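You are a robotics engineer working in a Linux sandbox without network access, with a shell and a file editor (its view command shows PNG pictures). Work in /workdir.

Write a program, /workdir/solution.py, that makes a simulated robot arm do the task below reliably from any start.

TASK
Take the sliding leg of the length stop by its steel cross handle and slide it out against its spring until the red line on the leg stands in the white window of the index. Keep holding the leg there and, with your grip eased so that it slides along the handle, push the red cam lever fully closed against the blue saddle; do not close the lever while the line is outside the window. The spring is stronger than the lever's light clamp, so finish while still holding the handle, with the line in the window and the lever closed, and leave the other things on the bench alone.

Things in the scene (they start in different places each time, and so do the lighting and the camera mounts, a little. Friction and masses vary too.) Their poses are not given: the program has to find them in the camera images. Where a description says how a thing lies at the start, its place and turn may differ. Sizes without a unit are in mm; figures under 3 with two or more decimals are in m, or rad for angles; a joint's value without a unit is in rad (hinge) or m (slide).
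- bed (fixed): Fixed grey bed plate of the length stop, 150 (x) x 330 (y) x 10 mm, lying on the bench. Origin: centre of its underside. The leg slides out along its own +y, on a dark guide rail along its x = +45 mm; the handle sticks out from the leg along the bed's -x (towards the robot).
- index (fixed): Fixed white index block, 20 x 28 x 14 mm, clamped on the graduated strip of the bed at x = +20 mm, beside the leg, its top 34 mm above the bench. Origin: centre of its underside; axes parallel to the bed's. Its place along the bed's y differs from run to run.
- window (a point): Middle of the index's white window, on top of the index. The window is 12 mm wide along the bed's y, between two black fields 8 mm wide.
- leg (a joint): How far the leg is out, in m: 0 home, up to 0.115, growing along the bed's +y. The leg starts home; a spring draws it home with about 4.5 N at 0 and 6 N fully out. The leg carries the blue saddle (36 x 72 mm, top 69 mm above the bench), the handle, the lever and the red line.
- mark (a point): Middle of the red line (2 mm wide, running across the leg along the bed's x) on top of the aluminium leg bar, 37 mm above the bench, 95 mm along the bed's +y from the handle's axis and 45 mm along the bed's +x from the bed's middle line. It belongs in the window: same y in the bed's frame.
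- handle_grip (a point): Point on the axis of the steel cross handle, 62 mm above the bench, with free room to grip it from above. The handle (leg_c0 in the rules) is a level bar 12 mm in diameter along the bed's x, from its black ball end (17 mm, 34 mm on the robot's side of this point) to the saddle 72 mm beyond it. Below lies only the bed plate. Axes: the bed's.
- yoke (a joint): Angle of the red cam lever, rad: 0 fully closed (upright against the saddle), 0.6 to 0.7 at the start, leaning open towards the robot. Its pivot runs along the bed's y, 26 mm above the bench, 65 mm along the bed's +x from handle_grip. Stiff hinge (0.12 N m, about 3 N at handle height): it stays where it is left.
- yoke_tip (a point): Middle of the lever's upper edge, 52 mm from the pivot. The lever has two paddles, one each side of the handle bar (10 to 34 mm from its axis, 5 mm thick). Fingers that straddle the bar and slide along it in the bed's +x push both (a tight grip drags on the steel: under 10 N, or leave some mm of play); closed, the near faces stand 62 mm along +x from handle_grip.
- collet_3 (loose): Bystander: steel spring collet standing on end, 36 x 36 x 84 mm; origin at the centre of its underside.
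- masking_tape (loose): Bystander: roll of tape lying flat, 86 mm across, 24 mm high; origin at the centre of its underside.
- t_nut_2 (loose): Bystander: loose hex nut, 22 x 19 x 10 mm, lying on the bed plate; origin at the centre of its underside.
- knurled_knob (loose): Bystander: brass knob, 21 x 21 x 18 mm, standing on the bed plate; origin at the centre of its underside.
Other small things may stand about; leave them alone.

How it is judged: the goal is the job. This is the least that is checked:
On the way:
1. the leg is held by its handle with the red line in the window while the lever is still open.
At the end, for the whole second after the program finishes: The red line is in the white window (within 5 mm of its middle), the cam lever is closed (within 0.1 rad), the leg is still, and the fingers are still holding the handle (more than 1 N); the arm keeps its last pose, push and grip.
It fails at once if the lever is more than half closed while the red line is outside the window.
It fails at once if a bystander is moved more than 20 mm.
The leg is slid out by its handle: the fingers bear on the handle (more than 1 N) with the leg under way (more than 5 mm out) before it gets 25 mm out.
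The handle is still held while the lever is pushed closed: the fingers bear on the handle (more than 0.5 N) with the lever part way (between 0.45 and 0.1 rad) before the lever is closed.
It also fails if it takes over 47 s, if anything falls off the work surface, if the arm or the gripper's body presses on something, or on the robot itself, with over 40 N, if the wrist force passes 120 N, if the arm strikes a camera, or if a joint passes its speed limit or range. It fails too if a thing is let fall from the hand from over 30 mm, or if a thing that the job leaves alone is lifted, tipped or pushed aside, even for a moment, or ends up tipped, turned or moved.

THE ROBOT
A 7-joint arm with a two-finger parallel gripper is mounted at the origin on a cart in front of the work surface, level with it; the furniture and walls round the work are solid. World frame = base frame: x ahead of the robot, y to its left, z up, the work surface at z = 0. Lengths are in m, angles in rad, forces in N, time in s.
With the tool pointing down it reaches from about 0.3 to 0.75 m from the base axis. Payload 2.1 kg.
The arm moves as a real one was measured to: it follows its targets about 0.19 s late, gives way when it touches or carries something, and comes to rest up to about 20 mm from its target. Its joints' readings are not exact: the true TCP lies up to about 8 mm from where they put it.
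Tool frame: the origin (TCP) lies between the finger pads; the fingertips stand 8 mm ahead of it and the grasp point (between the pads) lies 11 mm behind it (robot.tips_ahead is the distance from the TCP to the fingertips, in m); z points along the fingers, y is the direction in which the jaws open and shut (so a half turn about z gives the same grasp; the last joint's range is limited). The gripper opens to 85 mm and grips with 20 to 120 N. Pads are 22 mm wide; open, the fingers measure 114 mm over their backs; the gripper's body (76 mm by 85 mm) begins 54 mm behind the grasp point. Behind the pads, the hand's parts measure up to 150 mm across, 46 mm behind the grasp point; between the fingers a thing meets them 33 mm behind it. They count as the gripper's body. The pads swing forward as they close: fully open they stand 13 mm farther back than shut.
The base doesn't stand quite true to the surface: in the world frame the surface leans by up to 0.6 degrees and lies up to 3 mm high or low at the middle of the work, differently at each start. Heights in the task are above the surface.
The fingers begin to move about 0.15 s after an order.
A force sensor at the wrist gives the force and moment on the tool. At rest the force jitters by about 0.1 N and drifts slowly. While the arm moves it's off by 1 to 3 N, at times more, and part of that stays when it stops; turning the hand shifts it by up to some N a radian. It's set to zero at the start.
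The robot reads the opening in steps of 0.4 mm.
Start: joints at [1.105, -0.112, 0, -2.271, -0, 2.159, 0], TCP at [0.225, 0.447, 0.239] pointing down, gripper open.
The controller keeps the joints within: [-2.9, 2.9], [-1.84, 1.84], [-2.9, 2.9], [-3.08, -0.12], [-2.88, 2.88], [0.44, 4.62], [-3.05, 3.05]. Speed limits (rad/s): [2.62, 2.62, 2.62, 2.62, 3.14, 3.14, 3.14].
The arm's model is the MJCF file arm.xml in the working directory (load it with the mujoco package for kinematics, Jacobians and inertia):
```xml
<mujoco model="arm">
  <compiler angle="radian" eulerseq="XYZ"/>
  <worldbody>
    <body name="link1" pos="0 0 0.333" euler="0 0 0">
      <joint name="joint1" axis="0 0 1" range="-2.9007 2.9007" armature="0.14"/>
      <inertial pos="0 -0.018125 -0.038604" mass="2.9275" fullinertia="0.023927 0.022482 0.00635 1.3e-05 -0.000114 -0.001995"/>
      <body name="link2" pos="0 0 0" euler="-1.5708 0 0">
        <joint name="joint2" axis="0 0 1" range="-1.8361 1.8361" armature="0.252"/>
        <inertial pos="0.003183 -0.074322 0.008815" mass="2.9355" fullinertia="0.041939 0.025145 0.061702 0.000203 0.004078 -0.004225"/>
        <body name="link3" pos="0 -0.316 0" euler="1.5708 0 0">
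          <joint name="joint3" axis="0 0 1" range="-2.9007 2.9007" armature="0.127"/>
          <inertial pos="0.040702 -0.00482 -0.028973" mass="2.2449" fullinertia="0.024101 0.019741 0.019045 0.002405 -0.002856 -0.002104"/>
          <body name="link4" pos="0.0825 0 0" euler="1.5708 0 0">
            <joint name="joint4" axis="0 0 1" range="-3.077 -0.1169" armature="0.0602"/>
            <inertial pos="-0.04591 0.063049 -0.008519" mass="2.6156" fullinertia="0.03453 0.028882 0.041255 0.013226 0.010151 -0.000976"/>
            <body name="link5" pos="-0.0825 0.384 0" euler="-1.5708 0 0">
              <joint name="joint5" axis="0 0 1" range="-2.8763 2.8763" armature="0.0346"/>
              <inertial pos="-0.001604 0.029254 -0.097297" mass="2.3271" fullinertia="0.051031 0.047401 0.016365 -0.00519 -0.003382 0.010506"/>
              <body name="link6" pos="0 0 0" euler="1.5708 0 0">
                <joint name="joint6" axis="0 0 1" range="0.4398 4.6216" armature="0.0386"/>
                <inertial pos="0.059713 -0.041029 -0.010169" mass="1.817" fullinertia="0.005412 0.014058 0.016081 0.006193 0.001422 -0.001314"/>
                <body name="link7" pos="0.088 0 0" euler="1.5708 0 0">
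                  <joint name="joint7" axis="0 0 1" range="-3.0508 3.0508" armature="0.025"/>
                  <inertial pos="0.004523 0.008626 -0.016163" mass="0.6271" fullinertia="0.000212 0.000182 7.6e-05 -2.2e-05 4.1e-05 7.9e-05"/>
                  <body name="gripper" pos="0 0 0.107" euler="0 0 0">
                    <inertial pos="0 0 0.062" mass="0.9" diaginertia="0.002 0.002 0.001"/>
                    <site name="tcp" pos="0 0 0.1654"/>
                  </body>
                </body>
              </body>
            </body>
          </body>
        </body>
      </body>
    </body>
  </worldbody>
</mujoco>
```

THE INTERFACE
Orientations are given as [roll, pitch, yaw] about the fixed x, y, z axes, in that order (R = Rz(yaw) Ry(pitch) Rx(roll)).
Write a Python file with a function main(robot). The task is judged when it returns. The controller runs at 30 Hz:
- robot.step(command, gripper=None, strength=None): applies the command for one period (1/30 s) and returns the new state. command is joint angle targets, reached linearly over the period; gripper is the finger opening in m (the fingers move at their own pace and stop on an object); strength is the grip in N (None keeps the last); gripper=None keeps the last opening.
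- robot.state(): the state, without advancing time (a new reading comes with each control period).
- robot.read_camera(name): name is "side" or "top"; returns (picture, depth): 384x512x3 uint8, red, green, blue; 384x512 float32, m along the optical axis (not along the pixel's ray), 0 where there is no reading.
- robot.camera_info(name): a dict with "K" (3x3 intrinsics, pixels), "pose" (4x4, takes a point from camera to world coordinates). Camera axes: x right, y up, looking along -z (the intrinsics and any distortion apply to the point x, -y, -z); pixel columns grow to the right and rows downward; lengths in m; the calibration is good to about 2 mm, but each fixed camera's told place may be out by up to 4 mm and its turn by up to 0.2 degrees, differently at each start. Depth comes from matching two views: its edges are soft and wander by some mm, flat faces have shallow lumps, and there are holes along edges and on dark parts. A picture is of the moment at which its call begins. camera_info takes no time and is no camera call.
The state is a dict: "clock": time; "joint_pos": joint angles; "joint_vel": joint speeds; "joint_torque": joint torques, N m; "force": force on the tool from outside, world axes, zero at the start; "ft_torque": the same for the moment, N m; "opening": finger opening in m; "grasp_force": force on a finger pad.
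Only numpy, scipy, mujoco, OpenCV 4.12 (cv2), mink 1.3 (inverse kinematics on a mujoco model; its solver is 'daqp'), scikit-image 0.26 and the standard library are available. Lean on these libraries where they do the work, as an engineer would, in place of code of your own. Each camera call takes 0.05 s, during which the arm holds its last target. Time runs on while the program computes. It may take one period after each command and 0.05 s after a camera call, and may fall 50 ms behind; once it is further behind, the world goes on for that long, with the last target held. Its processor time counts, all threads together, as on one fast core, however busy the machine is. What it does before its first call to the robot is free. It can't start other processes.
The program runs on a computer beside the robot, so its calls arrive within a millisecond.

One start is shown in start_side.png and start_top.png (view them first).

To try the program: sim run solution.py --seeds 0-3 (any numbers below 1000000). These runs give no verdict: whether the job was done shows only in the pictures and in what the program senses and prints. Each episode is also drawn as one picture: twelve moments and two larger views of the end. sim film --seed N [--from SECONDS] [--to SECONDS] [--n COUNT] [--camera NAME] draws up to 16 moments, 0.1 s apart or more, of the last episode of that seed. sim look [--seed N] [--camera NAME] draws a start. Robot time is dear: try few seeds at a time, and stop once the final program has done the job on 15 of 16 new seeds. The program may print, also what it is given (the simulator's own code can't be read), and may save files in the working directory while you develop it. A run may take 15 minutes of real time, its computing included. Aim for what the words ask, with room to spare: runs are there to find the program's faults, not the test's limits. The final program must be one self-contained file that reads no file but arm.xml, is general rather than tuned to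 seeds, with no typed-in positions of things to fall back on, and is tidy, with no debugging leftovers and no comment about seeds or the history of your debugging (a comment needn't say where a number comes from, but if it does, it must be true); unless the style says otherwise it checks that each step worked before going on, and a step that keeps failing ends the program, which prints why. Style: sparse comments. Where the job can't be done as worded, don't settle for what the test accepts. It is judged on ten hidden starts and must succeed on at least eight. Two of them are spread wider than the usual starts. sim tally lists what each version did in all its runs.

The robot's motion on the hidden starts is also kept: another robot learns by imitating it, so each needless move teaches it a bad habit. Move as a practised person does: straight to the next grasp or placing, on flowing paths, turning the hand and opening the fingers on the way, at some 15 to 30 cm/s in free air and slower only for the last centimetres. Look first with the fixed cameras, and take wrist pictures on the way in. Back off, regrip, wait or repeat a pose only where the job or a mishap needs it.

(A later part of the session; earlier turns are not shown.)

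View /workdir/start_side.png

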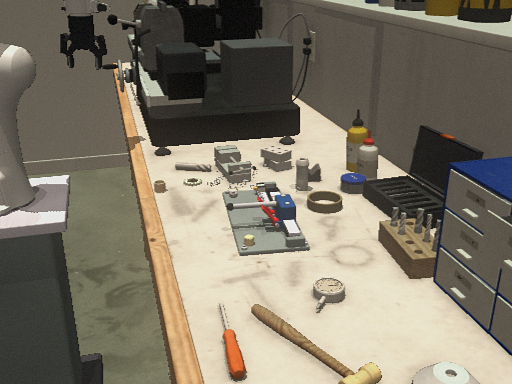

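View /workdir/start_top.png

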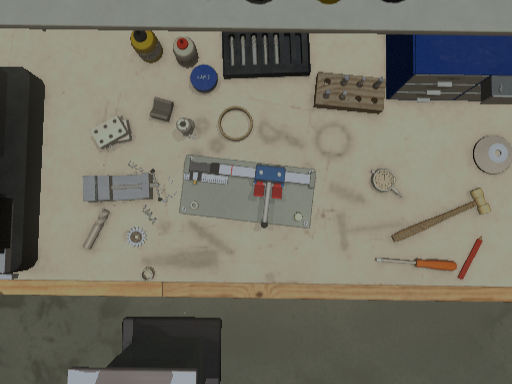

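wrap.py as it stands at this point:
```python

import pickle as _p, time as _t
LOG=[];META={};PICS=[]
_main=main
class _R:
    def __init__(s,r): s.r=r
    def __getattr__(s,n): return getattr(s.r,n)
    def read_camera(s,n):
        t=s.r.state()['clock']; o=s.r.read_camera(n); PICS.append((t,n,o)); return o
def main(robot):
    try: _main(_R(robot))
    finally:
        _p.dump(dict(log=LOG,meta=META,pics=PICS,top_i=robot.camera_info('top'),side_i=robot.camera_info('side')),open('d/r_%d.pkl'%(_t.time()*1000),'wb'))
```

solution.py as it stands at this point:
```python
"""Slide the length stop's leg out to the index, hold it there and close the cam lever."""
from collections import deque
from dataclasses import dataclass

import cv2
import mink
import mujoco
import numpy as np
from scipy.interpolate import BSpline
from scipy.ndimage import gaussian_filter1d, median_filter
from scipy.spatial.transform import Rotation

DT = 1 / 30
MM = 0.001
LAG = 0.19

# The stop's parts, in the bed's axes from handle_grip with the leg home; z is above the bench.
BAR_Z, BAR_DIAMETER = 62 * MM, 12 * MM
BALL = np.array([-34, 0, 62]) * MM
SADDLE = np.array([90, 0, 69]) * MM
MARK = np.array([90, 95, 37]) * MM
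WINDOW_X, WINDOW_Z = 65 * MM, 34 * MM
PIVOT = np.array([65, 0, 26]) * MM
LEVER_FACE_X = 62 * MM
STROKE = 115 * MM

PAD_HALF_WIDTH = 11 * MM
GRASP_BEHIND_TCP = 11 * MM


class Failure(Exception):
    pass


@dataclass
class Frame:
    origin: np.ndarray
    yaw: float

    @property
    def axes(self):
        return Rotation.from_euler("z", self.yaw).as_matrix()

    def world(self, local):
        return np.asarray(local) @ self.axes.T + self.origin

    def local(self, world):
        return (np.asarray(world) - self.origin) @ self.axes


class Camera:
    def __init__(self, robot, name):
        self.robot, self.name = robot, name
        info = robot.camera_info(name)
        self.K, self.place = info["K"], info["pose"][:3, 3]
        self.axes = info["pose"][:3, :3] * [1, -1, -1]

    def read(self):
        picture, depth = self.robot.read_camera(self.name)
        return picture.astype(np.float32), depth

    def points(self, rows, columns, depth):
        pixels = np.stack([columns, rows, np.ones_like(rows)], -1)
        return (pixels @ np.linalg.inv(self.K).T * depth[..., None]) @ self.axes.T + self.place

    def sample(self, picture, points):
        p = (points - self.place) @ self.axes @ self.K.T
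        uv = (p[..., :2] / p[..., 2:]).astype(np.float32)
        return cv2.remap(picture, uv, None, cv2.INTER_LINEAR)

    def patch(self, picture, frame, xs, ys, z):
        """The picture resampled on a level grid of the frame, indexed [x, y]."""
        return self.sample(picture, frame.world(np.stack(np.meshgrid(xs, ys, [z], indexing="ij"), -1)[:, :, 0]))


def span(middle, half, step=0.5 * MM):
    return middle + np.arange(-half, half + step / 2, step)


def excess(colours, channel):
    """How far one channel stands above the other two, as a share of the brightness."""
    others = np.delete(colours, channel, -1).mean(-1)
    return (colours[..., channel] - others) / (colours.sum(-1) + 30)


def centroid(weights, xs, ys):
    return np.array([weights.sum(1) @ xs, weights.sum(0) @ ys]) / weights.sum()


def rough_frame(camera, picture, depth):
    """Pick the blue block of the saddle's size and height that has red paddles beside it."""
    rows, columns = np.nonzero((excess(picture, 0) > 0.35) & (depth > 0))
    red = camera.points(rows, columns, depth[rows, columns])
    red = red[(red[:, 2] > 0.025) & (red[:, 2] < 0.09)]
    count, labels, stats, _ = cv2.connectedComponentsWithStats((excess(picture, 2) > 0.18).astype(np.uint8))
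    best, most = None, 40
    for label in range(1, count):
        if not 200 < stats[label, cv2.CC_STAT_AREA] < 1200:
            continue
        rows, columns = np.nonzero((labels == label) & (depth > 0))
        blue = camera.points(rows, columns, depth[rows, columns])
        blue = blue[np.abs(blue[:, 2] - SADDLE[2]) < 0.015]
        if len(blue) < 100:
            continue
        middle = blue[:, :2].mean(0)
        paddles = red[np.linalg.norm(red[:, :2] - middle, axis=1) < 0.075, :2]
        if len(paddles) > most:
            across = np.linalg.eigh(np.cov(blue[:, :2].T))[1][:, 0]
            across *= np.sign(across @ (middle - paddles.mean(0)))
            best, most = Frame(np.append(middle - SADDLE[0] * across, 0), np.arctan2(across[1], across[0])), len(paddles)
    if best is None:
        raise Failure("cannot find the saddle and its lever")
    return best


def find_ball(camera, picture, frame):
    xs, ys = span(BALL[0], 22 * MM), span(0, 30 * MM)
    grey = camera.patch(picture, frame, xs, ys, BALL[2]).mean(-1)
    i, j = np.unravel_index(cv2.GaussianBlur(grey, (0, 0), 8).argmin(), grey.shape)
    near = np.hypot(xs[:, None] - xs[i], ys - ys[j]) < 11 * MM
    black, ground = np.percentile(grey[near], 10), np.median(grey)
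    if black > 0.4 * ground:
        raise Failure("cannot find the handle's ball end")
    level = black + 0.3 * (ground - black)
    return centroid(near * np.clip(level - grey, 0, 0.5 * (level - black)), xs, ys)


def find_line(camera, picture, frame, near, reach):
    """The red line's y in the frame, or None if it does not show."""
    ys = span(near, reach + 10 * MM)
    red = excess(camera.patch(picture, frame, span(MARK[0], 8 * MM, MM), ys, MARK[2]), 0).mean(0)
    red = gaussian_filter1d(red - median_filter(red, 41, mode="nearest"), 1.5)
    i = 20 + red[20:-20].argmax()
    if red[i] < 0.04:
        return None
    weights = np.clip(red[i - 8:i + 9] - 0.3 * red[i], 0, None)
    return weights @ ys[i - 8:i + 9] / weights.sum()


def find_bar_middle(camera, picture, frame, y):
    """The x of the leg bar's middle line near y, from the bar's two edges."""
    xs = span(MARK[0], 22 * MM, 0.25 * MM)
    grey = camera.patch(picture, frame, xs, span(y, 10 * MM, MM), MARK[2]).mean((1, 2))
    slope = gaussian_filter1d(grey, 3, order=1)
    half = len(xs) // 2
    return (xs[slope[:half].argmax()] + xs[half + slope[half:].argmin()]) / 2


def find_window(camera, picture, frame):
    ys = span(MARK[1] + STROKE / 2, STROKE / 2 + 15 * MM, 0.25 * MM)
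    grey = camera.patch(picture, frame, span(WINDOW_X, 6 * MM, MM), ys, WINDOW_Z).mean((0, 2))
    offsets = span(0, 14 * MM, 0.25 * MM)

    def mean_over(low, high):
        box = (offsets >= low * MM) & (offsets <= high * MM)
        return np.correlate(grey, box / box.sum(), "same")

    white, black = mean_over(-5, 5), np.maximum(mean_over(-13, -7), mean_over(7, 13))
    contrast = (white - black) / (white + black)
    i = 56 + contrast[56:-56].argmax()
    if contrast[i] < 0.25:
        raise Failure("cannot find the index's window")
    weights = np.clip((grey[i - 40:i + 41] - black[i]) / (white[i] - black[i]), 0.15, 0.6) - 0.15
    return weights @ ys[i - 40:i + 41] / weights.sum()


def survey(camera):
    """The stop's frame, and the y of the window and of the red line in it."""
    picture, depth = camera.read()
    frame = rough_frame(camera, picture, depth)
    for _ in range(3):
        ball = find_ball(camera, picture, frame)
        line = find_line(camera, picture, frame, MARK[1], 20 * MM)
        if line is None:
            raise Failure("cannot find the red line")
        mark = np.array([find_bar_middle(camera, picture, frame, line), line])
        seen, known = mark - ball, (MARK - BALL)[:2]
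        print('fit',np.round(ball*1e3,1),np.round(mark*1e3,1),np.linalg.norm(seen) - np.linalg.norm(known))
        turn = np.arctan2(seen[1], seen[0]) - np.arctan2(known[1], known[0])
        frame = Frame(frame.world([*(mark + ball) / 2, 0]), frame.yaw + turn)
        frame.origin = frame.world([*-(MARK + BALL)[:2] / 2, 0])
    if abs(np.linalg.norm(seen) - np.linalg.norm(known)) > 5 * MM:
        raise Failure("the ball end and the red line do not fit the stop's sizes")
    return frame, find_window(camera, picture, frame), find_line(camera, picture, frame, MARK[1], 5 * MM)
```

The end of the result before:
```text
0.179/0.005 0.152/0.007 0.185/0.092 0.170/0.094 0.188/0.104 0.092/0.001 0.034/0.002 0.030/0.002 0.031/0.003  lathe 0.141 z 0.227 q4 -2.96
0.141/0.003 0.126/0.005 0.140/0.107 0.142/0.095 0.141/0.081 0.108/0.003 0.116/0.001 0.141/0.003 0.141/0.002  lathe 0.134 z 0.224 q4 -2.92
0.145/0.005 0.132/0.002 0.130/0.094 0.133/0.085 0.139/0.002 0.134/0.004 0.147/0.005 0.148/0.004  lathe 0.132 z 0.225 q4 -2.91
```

```bash
cd /workdir; cat > pa.py <<'E'
import numpy as np
from scipy.interpolate import BSpline
s=np.array([.225,.447,.235])
for g in([.38,-.47],[.38,-.25],[.5,-.35],[.62,-.25],[.6,-.45]):
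    g=np.array(g+[.045])
    for name,c,k in(('old',[s,s+[0,.6*(g[1]-s[1]),0],g+[0,0,.15],g+[0,0,.11],g],[.6]),
      ('new',[s,s+[.02,-.18,0],np.array([.34,0,s[2]]),g+[0,0,.16],g+[0,0,.10],g],[.33,.67])):
        p=BSpline([0]*4+k+[1]*4,c,3)(np.linspace(0,1,400))
        h=np.linalg.norm((p-g)[:,:2],axis=1)
        print(g,name,'lathe %.3f rmin %.3f len %.3f'%(np.hypot(np.maximum(.375-p[:,0],0),np.maximum(.22-p[:,1],0)).min(),np.hypot(*p[:,:2].T).min(),np.linalg.norm(np.diff(p,axis=0),axis=1).sum()),'off@z', [round(h[np.argmax(p[:,2]<z)],3) for z in(.18,.15,.12,.09)])
E
python pa.py
```

```text
[ 0.38  -0.47   0.045] old lathe 0.144 rmin 0.249 len 1.053 off@z [np.float64(0.04), np.float64(0.007), np.float64(0.002), np.float64(0.0)]
[ 0.38  -0.47   0.045] new lathe 0.106 rmin 0.312 len 1.047 off@z [np.float64(0.037), np.float64(0.01), np.float64(0.002), np.float64(0.0)]
[ 0.38  -0.25   0.045] old lathe 0.139 rmin 0.266 len 0.843 off@z [np.float64(0.032), np.float64(0.006), np.float64(0.001), np.float64(0.0)]
[ 0.38  -0.25   0.045] new lathe 0.104 rmin 0.317 len 0.843 off@z [np.float64(0.02), np.float64(0.005), np.float64(0.001), np.float64(0.0)]
[ 0.5   -0.35   0.045] old lathe 0.135 rmin 0.276 len 0.981 off@z [np.float64(0.043), np.float64(0.008), np.float64(0.002), np.float64(0.0)]
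[ 0.5   -0.35   0.045] new lathe 0.102 rmin 0.323 len 0.966 off@z [np.float64(0.03), np.float64(0.008), np.float64(0.002), np.float64(0.0)]
[ 0.62  -0.25   0.045] old lathe 0.119 rmin 0.309 len 0.955 off@z [np.float64(0.049), np.float64(0.009), np.float64(0.002), np.float64(0.0)]
[ 0.62  -0.25   0.045] new lathe 0.098 rmin 0.332 len 0.946 off@z [np.float64(0.029), np.float64(0.008), np.float64(0.002), np.float64(0.0)]
[ 0.6   -0.45   0.045] old lathe 0.134 rmin 0.278 len 1.118 off@z [np.float64(0.053), np.float64(0.01), np.float64(0.002), np.float64(0.0)]
[ 0.6   -0.45   0.045] new lathe 0.100 rmin 0.327 len 1.093 off@z [np.float64(0.04), np.float64(0.011), np.float64(0.003), np.float64(0.0)]
```

```bash
cd /workdir; python - <<'E'
s=open('percep.py').read()
s=s.replace("""DT = 1 / 30
MM = 0.001
LAG = 0.19
""","""MM = 0.001
DT = 1 / 30
LAG = 0.19
""")
s=s.replace("""PIVOT = np.array([65, 0, 26]) * MM
LEVER_FACE_X = 62 * MM
STROKE = 115 * MM

PAD_HALF_WIDTH = 11 * MM
GRASP_BEHIND_TCP = 11 * MM
""","""STROKE = 115 * MM

GRIP = np.array([2 * MM, 0, BAR_Z - 17 * MM])  # TCP at the grasp: deep, to leave room for RISE
RISE = 9 * MM
CLOSED_X = 51 * MM  # TCP with the pads' edges against the closed lever
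READY_OPENING = 56 * MM
PLAY = 2.5 * MM
GRIP_FORCE, SPRING_FORCE, DRAG_FORCE, CLOSING_FORCE, JAM_FORCE = 20, 5, 4, 17, 28
""")
s=s.replace("if red[i] < 0.04:","if red[i] < 0.06:")
s=s.replace('''    """The stop's frame, and the y of the window and of the red line in it."""''','''    """The stop's frame, and the y in that frame of the window and of the red line."""''')
s=s.replace("find_window(camera, picture, frame), find_line(camera, picture, frame, MARK[1], 5 * MM)","find_window(camera, picture, frame), line")
s+='''

def retry(step, attempts):
    for attempt in range(attempts):
        try:
            return step(attempt)
        except Failure:
            if attempt == attempts - 1:
                raise


class Gauge:
    """Measures the line error: how far the red line is past the window's middle."""

    def __init__(self, robot):
        self.top, self.side = Camera(robot, "top"), Camera(robot, "side")
        self.frame, self.window, line = retry(lambda _: survey(self.top), 3)
        self.at_home = line - self.window
        self.saddle = self.saddle_blue(self.side.read()[0], np.zeros(1))

    def saddle_blue(self, picture, slides):
        xs = span(SADDLE[0] + 9 * MM, 17 * MM, 2 * MM)
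        lid = [(x, y, SADDLE[2]) for x in xs for y in span(24 * MM, 30 * MM, 2 * MM)]
        face = [(x, -36 * MM, z) for x in xs for z in span(42 * MM, 16 * MM, MM)]
        points = self.frame.world(np.array(lid + face) + slides[:, None, None] * [0, 1, 0])
        return np.clip(excess(self.side.sample(picture, points), 2), 0.05, 0.25)

    def by_line(self, expected, reach):
        """From the top camera; None while the wrist hides the line."""
        line = find_line(self.top, self.top.read()[0], self.frame, self.window + expected, reach)
        return None if line is None else line - self.window

    def by_saddle(self):
        """From the saddle's shift in the side camera, with the leg near home."""
        slides = span(10 * MM, 15 * MM)
        misfit = ((self.saddle_blue(self.side.read()[0], slides) - self.saddle) ** 2).mean(1)
        if misfit.min() > 0.5 * self.saddle.var():
            raise Failure("neither camera shows where the leg stands")
        return self.at_home + max(slides[misfit.argmin()], 0)


def smooth(u):
    u = np.clip(u, 0, 1)
    return u * u * (3 - 2 * u)


class Arm:
    """Follows downward tool poses, making up for the arm's give, sag and joint friction."""

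    # Rough values, from logged joint torques.
    JOINT_STIFFNESS = np.diag([40, 30, 40, 25, 35, 25, 10])
    TOOL_STIFFNESS = np.diag([400, 400, 400, 15, 15, 15])
    FRICTION = np.array([0.7, 0.8, 0.5, 0.9, 0.2, 0.7, 0.4])

    def __init__(self, robot):
        model = mujoco.MjModel.from_xml_path("arm.xml")
        self.plan, self.sensed = mink.Configuration(model), mink.Configuration(model)
        self.tool = mink.FrameTask("tcp", "site", position_cost=1.0, orientation_cost=0.5)
        self.elbow = mink.PostureTask(model, cost=[0, 0, 0.02, 0, 0, 0, 0])
        self.elbow.set_target(np.zeros(7))
        self.limits = [mink.ConfigurationLimit(model, min_distance_from_limits=0.05)]
        self.robot, self.state = robot, robot.state()
        self.trim = np.zeros(7)

    def replan(self):
        """Start planning afresh from where the arm is."""
        self.state = self.robot.state()
        self.plan.update(self.state["joint_pos"])
        self.history = deque([(self.state["clock"], self.plan.q)], 30)

    def pose(self):
        self.sensed.update(self.state["joint_pos"])
        return self.sensed.get_transform_frame_to_world("tcp", "site")

    def jacobian(self, point):
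        model, J = self.plan.model, np.zeros((6, 7))
        mujoco.mj_jac(model, self.plan.data, J[:3], J[3:], point, model.body("gripper").id)
        return J

    def step(self, position, yaw, opening=None, push=(0, 0, 0)):
        """One period towards the pose, with the tool exerting the force push."""
        self.state = self.robot.state()
        now, (before, previous) = self.state["clock"], self.history[-1]
        period = now + DT - before
        rotation = mink.SO3.from_rpy_radians(np.pi, 0, yaw)
        self.tool.set_target(mink.SE3.from_rotation_and_translation(rotation, position))
        for _ in range(2):
            velocity = mink.solve_ik(self.plan, [self.tool, self.elbow], DT, "daqp", 1e-6, limits=self.limits)
            self.plan.integrate_inplace(velocity, DT)
        self.history.append((now + DT, self.plan.q))

        times, plans = map(np.array, zip(*self.history))
        due = np.array([np.interp(now - LAG, times, joint) for joint in plans.T])
        error = due - self.state["joint_pos"]
        self.trim = np.clip(self.trim + 2.5 * period * error, -0.12, 0.12)

        J = self.jacobian(self.plan.data.body("gripper").xpos)
        stiffness = self.JOINT_STIFFNESS + J.T @ self.TOOL_STIFFNESS @ J
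        heading = (self.plan.q - previous) / period + 3 * error
        torque = self.FRICTION * np.tanh(heading / 0.025) + self.jacobian(position)[:3].T @ push
        self.command = self.plan.q + self.trim + 0.7 * error + np.linalg.solve(stiffness, torque)
        self.hold(opening)

    def hold(self, opening=None):
        self.state = self.robot.step(self.command, opening, GRIP_FORCE)

    def ticks(self, duration):
        """Yields the time, from now, that each coming command is for."""
        start = self.robot.state()["clock"]
        while (t := self.robot.state()["clock"] - start) < duration:
            yield t + DT


class Job:
    """The steps of the task. Places and forces are in the stop's frame."""

    def __init__(self, robot):
        self.arm = Arm(robot)
        self.gauge = Gauge(robot)
        self.frame = self.gauge.frame
        self.goal = GRIP.copy()
        self.no_load = np.zeros(3)
        self.offset = self.gauge.at_home

    def hand(self):
        return self.frame.local(self.arm.pose().translation())

    def force(self):
        return self.arm.state["force"] @ self.frame.axes - self.no_load

    def holding(self):
        return abs(self.arm.state["opening"] - BAR_DIAMETER) < 2 * MM and self.arm.state["grasp_force"] > 10

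    def line_error(self):
        return self.hand()[1] + self.offset

    def look(self, reach):
        """Correct the offset between hand and line, if the line shows."""
        seen = self.gauge.by_line(self.line_error(), reach)
        if seen is not None:
            self.offset = seen - self.hand()[1]
        return seen is not None

    def follow(self, push=(0, 0, 0), opening=None):
        self.arm.step(self.frame.world(self.goal), self.frame.yaw, opening, self.frame.axes @ push)

    def reach(self):
        """One sweep: along the bench's front, clear of the lathe and the arm's base, then down onto the handle."""
        self.arm.replan()
        start, yaw = self.arm.pose().translation(), self.arm.pose().rotation().compute_yaw_radians()
        grip = self.frame.world(self.goal)
        corners = [start, start - [0, 0.22, 0], [0.33, -0.02, start[2]], grip + [0, 0, 0.16], grip + [0, 0, 0.1], grip]
        path = BSpline([0, 0, 0, 0, 1 / 3, 2 / 3, 1, 1, 1, 1], corners, 3)(np.linspace(0, 1, 400))
        length = np.append(0, np.cumsum(np.linalg.norm(np.diff(path, axis=0), axis=1)))
        left = length[-1] - length
        speed = np.minimum.reduce([np.sqrt(1.2 * length) + 0.01, np.sqrt(0.4 * left) + 0.005, 0.04 + 1.8 * left])
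        speed = np.minimum(speed, 0.28)
        times = np.append(0, np.cumsum(2 * np.diff(length) / (speed[1:] + speed[:-1])))
        for t in self.arm.ticks(times[-1] + LAG / 2):
            done = np.interp(t, times, length) / length[-1]
            position = np.array([np.interp(t, times, axis) for axis in path.T])
            turn = smooth(done / 0.85) * (self.frame.yaw - yaw)
            self.arm.step(position, yaw + turn, READY_OPENING if done > 0.5 else None)
            if np.linalg.norm(self.force()) > 14:
                raise Failure("the hand met something on the way to the handle")
            if self.hand()[2] > BAR_Z + 35 * MM:
                self.no_load += 0.15 * self.force()

    def squeeze(self):
        held = 0
        for _ in self.arm.ticks(1.2):
            self.arm.hold(0.0)
            held = held + 1 if self.holding() else 0
            if held == 4:
                return
        raise Failure("the handle is not between the fingers")

    def grasp(self, attempt):
        if attempt:
            for t in self.arm.ticks(1.2):
                self.goal[2] = GRIP[2] - 8 * MM * smooth((t - 0.5) / 0.4)
                self.follow(opening=READY_OPENING)
        self.squeeze()
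        # Closing draws the hand and the leg towards each other, so both are measured anew.
        self.goal = self.hand()
        self.offset = self.gauge.at_home + 8 * MM - self.goal[1]
        if not self.look(15 * MM):
            self.offset = retry(lambda _: self.gauge.by_saddle(), 3) - self.goal[1]
        self.arm.replan()

    def pull(self, attempt):
        # Easing the grip will let the leg back by half the play.
        aim = PLAY / 4
        start, distance = self.goal[1], aim - self.offset - self.goal[1]
        duration = 0.3 + abs(distance) / 0.1
        for t in self.arm.ticks(duration + 1.5):
            self.goal[1] = start + distance * smooth(t / duration)
            self.follow([0, SPRING_FORCE * (1 if attempt else smooth(t / 0.2)), 0])
            if t > duration + LAG and abs(self.line_error() - aim) < 1.2 * MM:
                break
        if not self.holding():
            raise Failure("the handle slipped from the fingers")
        self.look(15 * MM)
        if abs(self.line_error() - aim) > 2 * MM:
            raise Failure("cannot bring the red line into the window")

    def ease(self):
        for _ in self.arm.ticks(0.8):
            self.follow([0, SPRING_FORCE, 0], BAR_DIAMETER + PLAY)
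            if self.arm.state["opening"] > BAR_DIAMETER + PLAY / 2:
                self.offset -= PLAY / 2
                return
        raise Failure("the grip does not ease")

    def close_lever(self):
        """Slide along the bar, pushing harder when held back, until the lever stands against the saddle."""
        z, push, last, looked = self.goal[2], 0.0, 0.0, 0.0
        recent = deque(maxlen=5)
        for t in self.arm.ticks(10):
            x, resistance = self.hand()[0], -self.force()[0]
            recent.append(x)
            at_saddle = abs(x - CLOSED_X) < 15 * MM
            if at_saddle and resistance > CLOSING_FORCE and np.ptp(recent) < 0.7 * MM:
                return
            if resistance > JAM_FORCE or x > CLOSED_X + 15 * MM:
                raise Failure("the lever jams, or the fingers have missed it")

            period, last = t - last, t
            speed = smooth(t / 0.25) * np.interp(x, [CLOSED_X - 22 * MM, CLOSED_X - 6 * MM], [0.04, 0.02])
            if abs(self.line_error()) < 3 * MM:
                held_back = np.clip((self.goal[0] - x - LAG * speed) / (4 * MM), -1, 1)
                self.goal[0] += period * speed * (1 - max(held_back, 0))
                push = np.clip(push + 14 * period * held_back, 0, JAM_FORCE)
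            self.goal[1] += np.clip(-PLAY / 4 - self.offset - self.goal[1], -0.2 * MM, 0.2 * MM)
            # The hand rises with the lever's edge, which would otherwise bind on the pads.
            self.goal[2] = z + RISE * smooth((self.goal[0] - 12 * MM) / (32 * MM))
            self.follow([DRAG_FORCE * smooth(t / 0.25) + push, SPRING_FORCE, 0])
            if t > looked + 0.5:
                self.look(6 * MM)
                looked = t
        raise Failure("the lever does not come up against the saddle")

    def finish(self):
        self.squeeze()
        self.offset += PLAY / 2
        self.look(10 * MM)
        if abs(self.line_error()) > 5 * MM:
            raise Failure("the red line has left the window")
        print(f"Lever closed, handle held, line {self.line_error() / MM:+.1f} mm from the window's middle.")


def main(robot):
    try:
        job = Job(robot)
        job.reach()
        retry(job.grasp, 2)
        retry(job.pull, 4)
        job.ease()
        job.close_lever()
        job.finish()
    except Failure as failure:
        print(f"Stopped: {failure}.")
'''
open('solution.py','w').write(s)
E
cat > wrap.py <<'E'

import pickle as _p, time as _t
LOG=[];META={};PICS=[];JOB=[]
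_main=main
class _R:
    def __init__(s,r): s.r=r
    def __getattr__(s,n): return getattr(s.r,n)
    def read_camera(s,n):
        t=s.r.state()['clock']; o=s.r.read_camera(n); PICS.append((t,n,o)); return o
_h=Arm.hold;_s=Arm.step;_i=Job.__init__;_l=Job.look
def h(s,o=None):
    _h(s,o);P=s.pose();LOG.append(dict(s.state,ref=s.ref,trim=s.trim.copy(),p=P.translation(),rpy=P.rotation().as_matrix(),le=JOB[0].line_error()))
def st(s,p,*a,**k): s.ref=p.copy();_s(s,p,*a,**k)
def ini(s,r):
    _i(s,r);JOB.append(s);META.update(origin=s.frame.origin,yaw=s.frame.yaw,window=s.gauge.window);print(s.frame.origin.round(3),round(s.frame.yaw,2),round(s.gauge.at_home*1e3,1))
def lk(s,r):
    e=s.line_error();ok=_l(s,r);print('%.1f'%s.arm.state['clock'],(s.hand()*1e3).round(1),s.force().round(0),'exp %.1f'%(e*1e3),'seen %.1f'%(s.line_error()*1e3) if ok else 'hidden');return ok
Arm.hold=h;Arm.step=st;Job.__init__=ini;Job.look=lk
def main(robot):
    r=_R(robot)
    try:
        _main(r);j=JOB[0]
        for _ in range(30): j.arm.hold()
        r.read_camera('side');r.read_camera('top')
        print('last second: drift',np.ptp([l['le'] for l in LOG[-30:]]).round(5)*1e3,'grip',min(l['grasp_force'] for l in LOG[-30:]))
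    finally:
        _p.dump(dict(log=LOG,meta=META,pics=PICS,top_i=robot.camera_info('top'),side_i=robot.camera_info('side')),open('d/r_%d.pkl'%(_t.time()*1000),'wb'))
E
rm d/r_*; cat solution.py wrap.py > dev.py; sim run dev.py --seeds 1,3,5 || sim run dev.py --seeds 1-3; python pl.py 3 2.5
```

View /workdir/P.png

```text
seed 1: ran (12.07 s)
  peaks (forces smoothed over 0.04 s; joint_speed as a share of its limit): {'wrist_N': 21.78, 'joint_speed': 0.36}
  printed:
    [ 0.44  -0.436  0.   ] 0.27 -65.4
    5.3 [ 2.4 -3.5 46. ] [ 2. -4. -3.] exp -57.4 seen -57.9
    6.5 [ 3.  55.8 45.7] [ 0. -6.  2.] exp 1.4 seen 1.0
    7.2 [ 5.2 56.1 45.9] [-6. -6. -0.] exp 0.1 seen 0.2
    7.8 [21.2 57.1 47.8] [-9. -5.  0.] exp 1.1 seen 1.2
    8.3 [42.6 55.1 58. ] [-8. -5.  3.] exp -0.7 hidden
    8.8 [49.5 54.4 57.3] [-9. -6.  4.] exp -1.5 hidden
    9.3 [52.  54.2 57.1] [-17.  -5.   9.] exp -1.6 hidden
    9.6 [52.1 53.3 57.1] [-19.  -5.   9.] exp -1.3 hidden
    Lever closed, handle held, line -1.3 mm from the window's middle.
    last second: drift 0.02 grip 24.863165270362515
seed 3: ran (13.0 s)
  peaks (forces smoothed over 0.04 s; joint_speed as a share of its limit): {'wrist_N': 22.0, 'joint_speed': 0.35}
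  printed:
    [ 0.503 -0.358  0.   ] 0.05 -65.5
    5.2 [ 2.2 -2.6 44.9] [ 3. -4. -4.] exp -57.5 seen -64.7
    6.9 [ 2.7 61.5 44.7] [-0. -6.  1.] exp -0.5 seen -1.8
    7.5 [ 2.8 63.6 44.7] [-1. -5.  1.] exp 0.3 seen 0.7
    8.2 [ 5.4 65.  45.1] [-6. -5. -1.] exp 0.8 seen 0.7
    8.8 [20.7 65.3 46.7] [-9. -5. -2.] exp 1.1 seen 1.0
    9.3 [41.1 64.3 57.2] [-9. -5.  3.] exp -0.0 seen 0.6
    9.8 [52.5 62.7 55.7] [-12.  -5.   9.] exp -1.1 seen -1.7
    10.6 [52.8 62.3 55.8] [-19.  -5.   7.] exp -0.8 seen -0.3
    Lever closed, handle held, line -0.3 mm from the window's middle.
    last second: drift 0.030000000000000002 grip 24.47688594749945
seed 5: ran (12.6 s)
  peaks (forces smoothed over 0.04 s; joint_speed as a share of its limit): {'wrist_N': 21.98, 'joint_speed': 0.36}
  printed:
    [ 0.485 -0.425  0.   ] -0.13 -63.0
    5.4 [ 1.9 -4.9 45.1] [ 2. -4. -4.] exp -55.0 seen -60.3
    6.5 [ 2.3 54.9 45.3] [-3. -5.  2.] exp -0.5 seen -1.6
    7.1 [ 2.3 56.  45.3] [-1. -5.  2.] exp -0.5 seen -0.2
    7.8 [ 5.  58.3 45.3] [-7. -6. -0.] exp 0.8 seen 0.7
    8.4 [24.9 58.5 46.8] [-8. -5. -1.] exp 0.9 seen 0.9
    8.9 [42.1 58.4 55.2] [-10.  -5.   1.] exp 0.8 seen 0.9
    9.4 [52.8 56.1 57.1] [-9. -5.  2.] exp -1.4 seen -1.5
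    10.2 [54.2 55.4 57.1] [-19.  -5.   7.] exp -1.0 seen -1.1
    Lever closed, handle held, line -1.1 mm from the window's middle.
    last second: drift 0.02 grip 24.14930395781994
seed 1 drawn, picture: /workdir/pics/film_14_1.png
seed 3 drawn, picture: /workdir/pics/film_14_3.png
seed 5 drawn, picture: /workdir/pics/film_14_5.png
3 run
```

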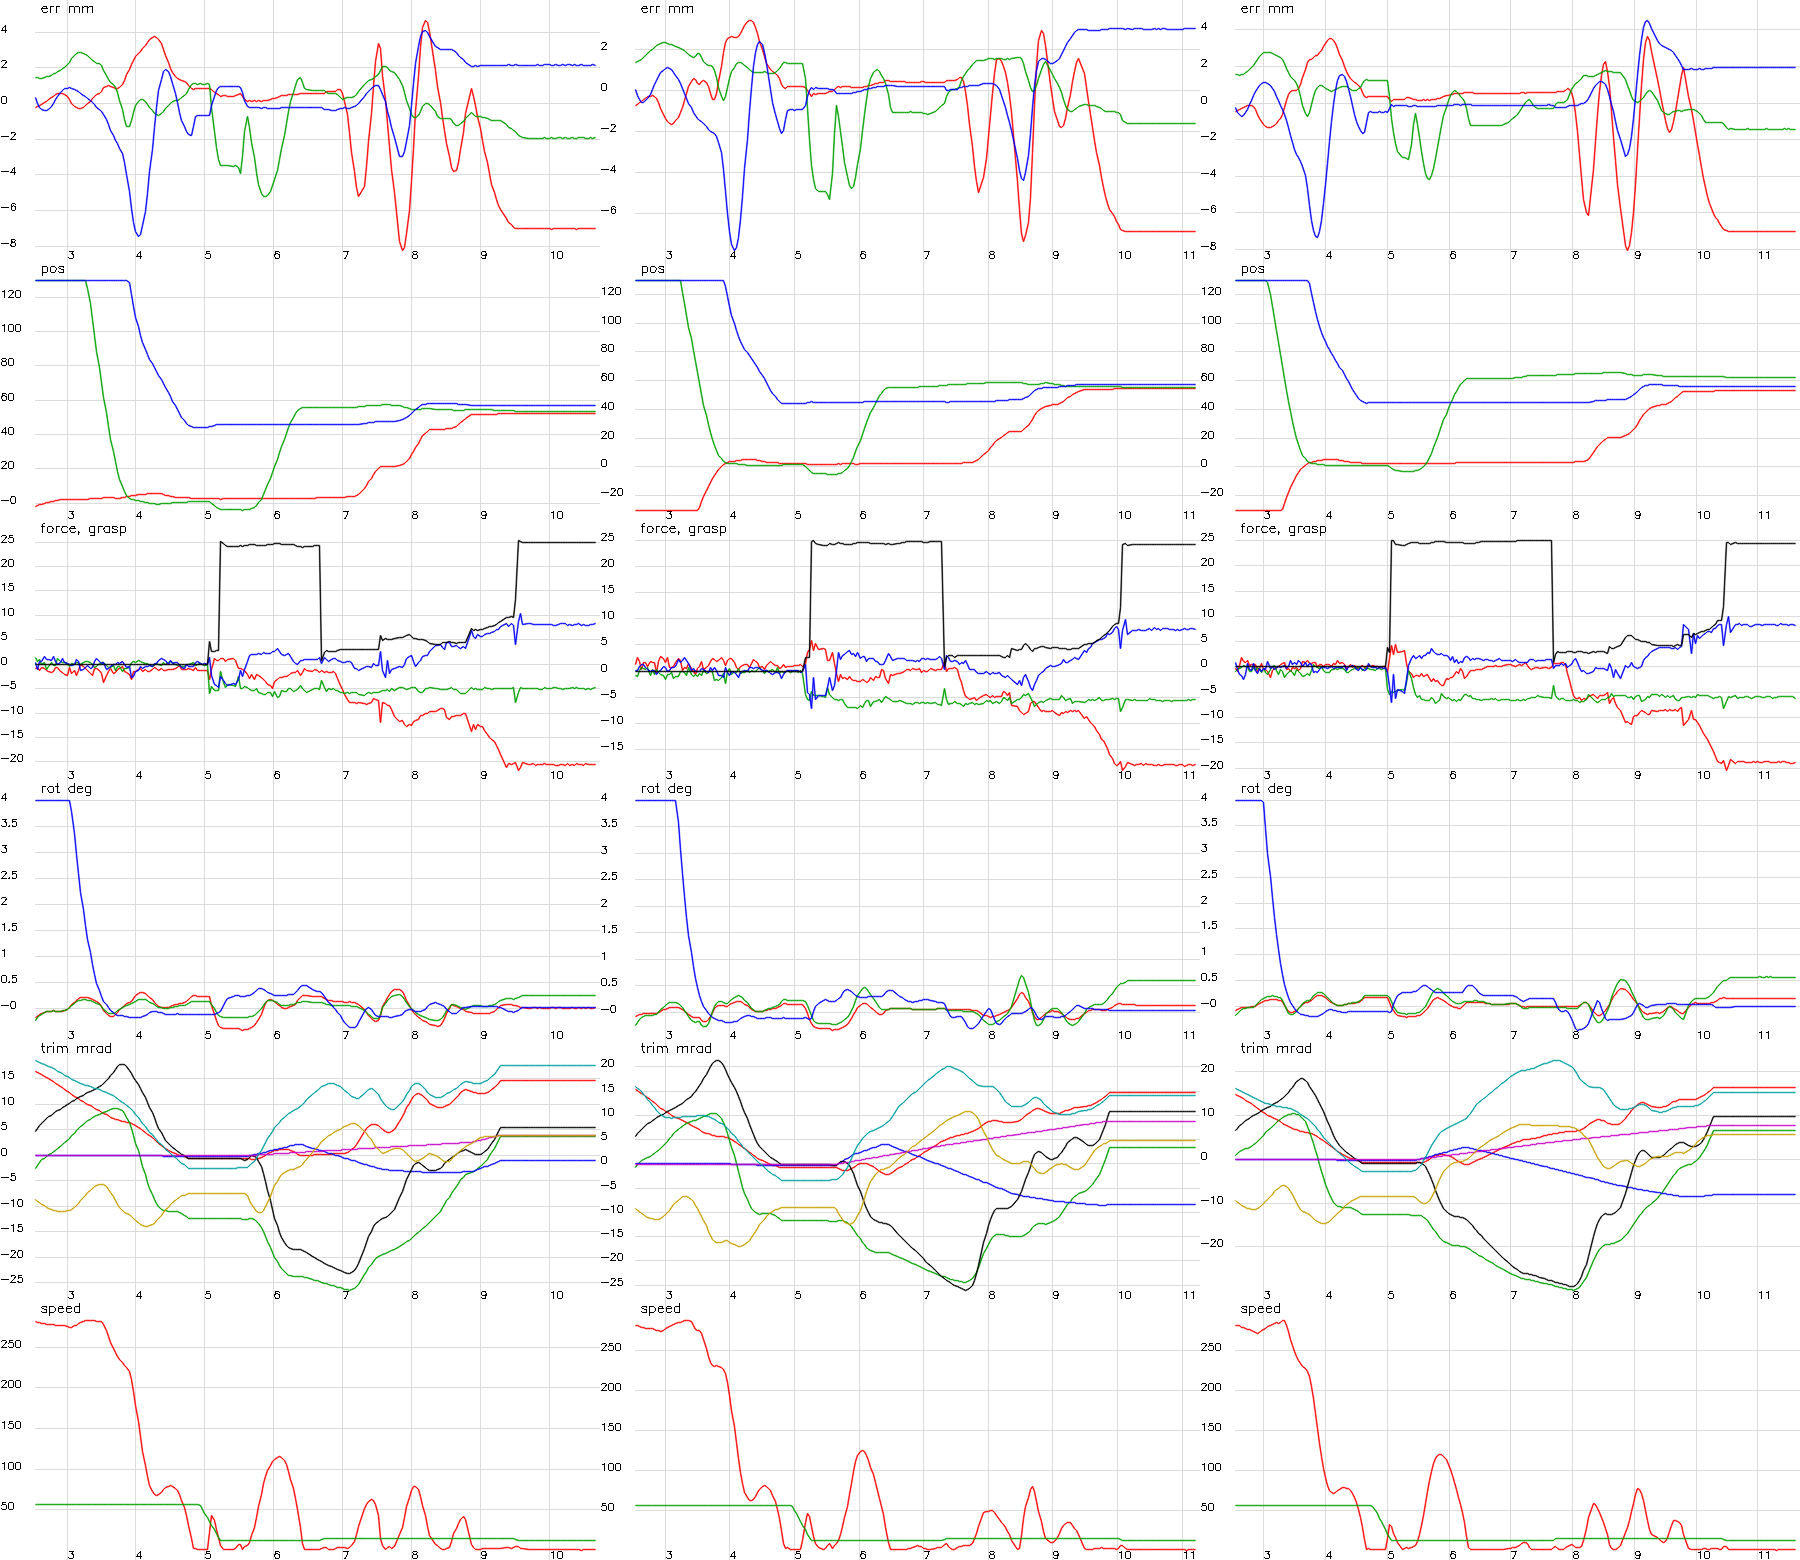

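```bash
cd /workdir; python - <<'E'
s=open('solution.py').read()
def rep(a,b):
    global s
    assert a in s,a
    s=s.replace(a,b)
rep("aim = PLAY / 4\n","aim = PLAY / 2\n")
rep("aim) < 1.2 * MM","aim) < 2 * MM")
rep("aim) > 2 * MM","aim) > 3 * MM")
rep("""            if at_saddle and resistance > CLOSING_FORCE and np.ptp(recent) < 0.7 * MM:
""","""            if at_saddle and (resistance > JAM_FORCE or resistance > CLOSING_FORCE and np.ptp(recent) < 0.7 * MM):
""")
a=s.index("            speed = smooth(t / 0.25)");b=s.index("            # The hand rises")
s=s[:a]+"""            speed = np.interp(self.goal[0], [CLOSED_X - 12 * MM, CLOSED_X + 2 * MM], [0.04, 0.015])
            if abs(self.line_error()) < 3.5 * MM:
                self.goal[0] += period * speed * smooth(t / 0.25)
            self.goal[1] += np.clip(-self.offset - self.goal[1], -0.2 * MM, 0.2 * MM)
"""+s[b:]
rep("""            self.follow([DRAG_FORCE * smooth(t / 0.25) + push, SPRING_FORCE, 0])
""","""            push += 0.4 * (0.75 * resistance - push)
            self.follow([push + DRAG_FORCE * smooth(t / 0.15), SPRING_FORCE, 0])
""")
rep("= 20, 5, 4, 17, 28","= 20, 5, 2, 16, 28")
open('solution.py','w').write(s)
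E
rm d/r_*; cat solution.py wrap.py > dev.py; sim run dev.py --seeds 1,4,6; python pl.py 3 2.5
```

View /workdir/P.png

```text
seed 1: ran (11.4 s)
  peaks (forces smoothed over 0.04 s; joint_speed as a share of its limit): {'wrist_N': 22.05, 'joint_speed': 0.36}
  printed:
    [ 0.44  -0.436  0.   ] 0.27 -65.4
    5.3 [ 2.4 -3.5 46. ] [ 2. -4. -3.] exp -57.4 seen -57.9
    6.5 [ 3.  56.4 45.7] [ 0. -6.  2.] exp 2.0 seen 1.6
    7.2 [ 5.7 56.7 46. ] [-7. -6. -1.] exp 0.6 seen 0.8
    7.8 [28.7 55.2 52.9] [-12.  -6.   3.] exp -0.7 seen -0.6
    8.3 [50.9 54.8 58.3] [-8. -5.  6.] exp -1.0 hidden
    8.9 [52.1 54.  58.2] [-19.  -5.  10.] exp -0.6 hidden
    Lever closed, handle held, line -0.6 mm from the window's middle.
    last second: drift 0.030000000000000002 grip 25.00458717928268
seed 4: ran (11.92 s)
  peaks (forces smoothed over 0.04 s; joint_speed as a share of its limit): {'wrist_N': 23.72, 'joint_speed': 0.35}
  printed:
    [ 0.51  -0.336  0.   ] -0.26 -62.5
    5.1 [ 1.7 -5.8 45.2] [ 2. -4. -4.] exp -54.5 seen -62.4
    6.5 [ 2.  55.9 44.8] [-2. -6.  2.] exp -0.7 seen -1.3
    7.3 [ 9.3 58.5 46.6] [-6. -6. -1.] exp 0.1 seen -0.1
    7.8 [27.3 58.9 49.4] [-11.  -5.  -0.] exp 0.3 seen 0.6
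    8.3 [55.5 58.  59.4] [-8. -4.  5.] exp -0.2 seen -0.2
    8.8 [58.3 57.7 57.4] [-8. -5.  6.] exp -0.5 seen -0.5
    9.5 [59.3 58.  57.1] [-19.  -6.   9.] exp 1.0 seen 1.1
    Lever closed, handle held, line +1.1 mm from the window's middle.
    last second: drift 0.04 grip 24.64094504714012
seed 6: stopped at 0.15 s: the program stopped with an error, or used up its computing time (0.15 s)
  peaks (forces smoothed over 0.04 s; joint_speed as a share of its limit): {'wrist_N': 0.02, 'joint_speed': 0.0}
  printed:
    Traceback (most recent call last):
      File "/workdir/dev.py", line 473, in main
        _main(r);j=JOB[0]
                   ~~~^^^
    IndexError: list index out of range
    Stopped: cannot find the saddle and its lever.
seed 1 drawn, picture: /workdir/pics/film_17_1.png
seed 4 drawn, picture: /workdir/pics/film_17_4.png
3 run
Traceback (most recent call last):
  File "/workdir/pl.py", line 18, in <module>
    o=pickle.load(open(f,'rb'));m=o['meta'];fr=Frame(m['origin'],m['yaw']);L=o['log']
                                                     ~^^^^^^^^^^
KeyError: 'origin'
```

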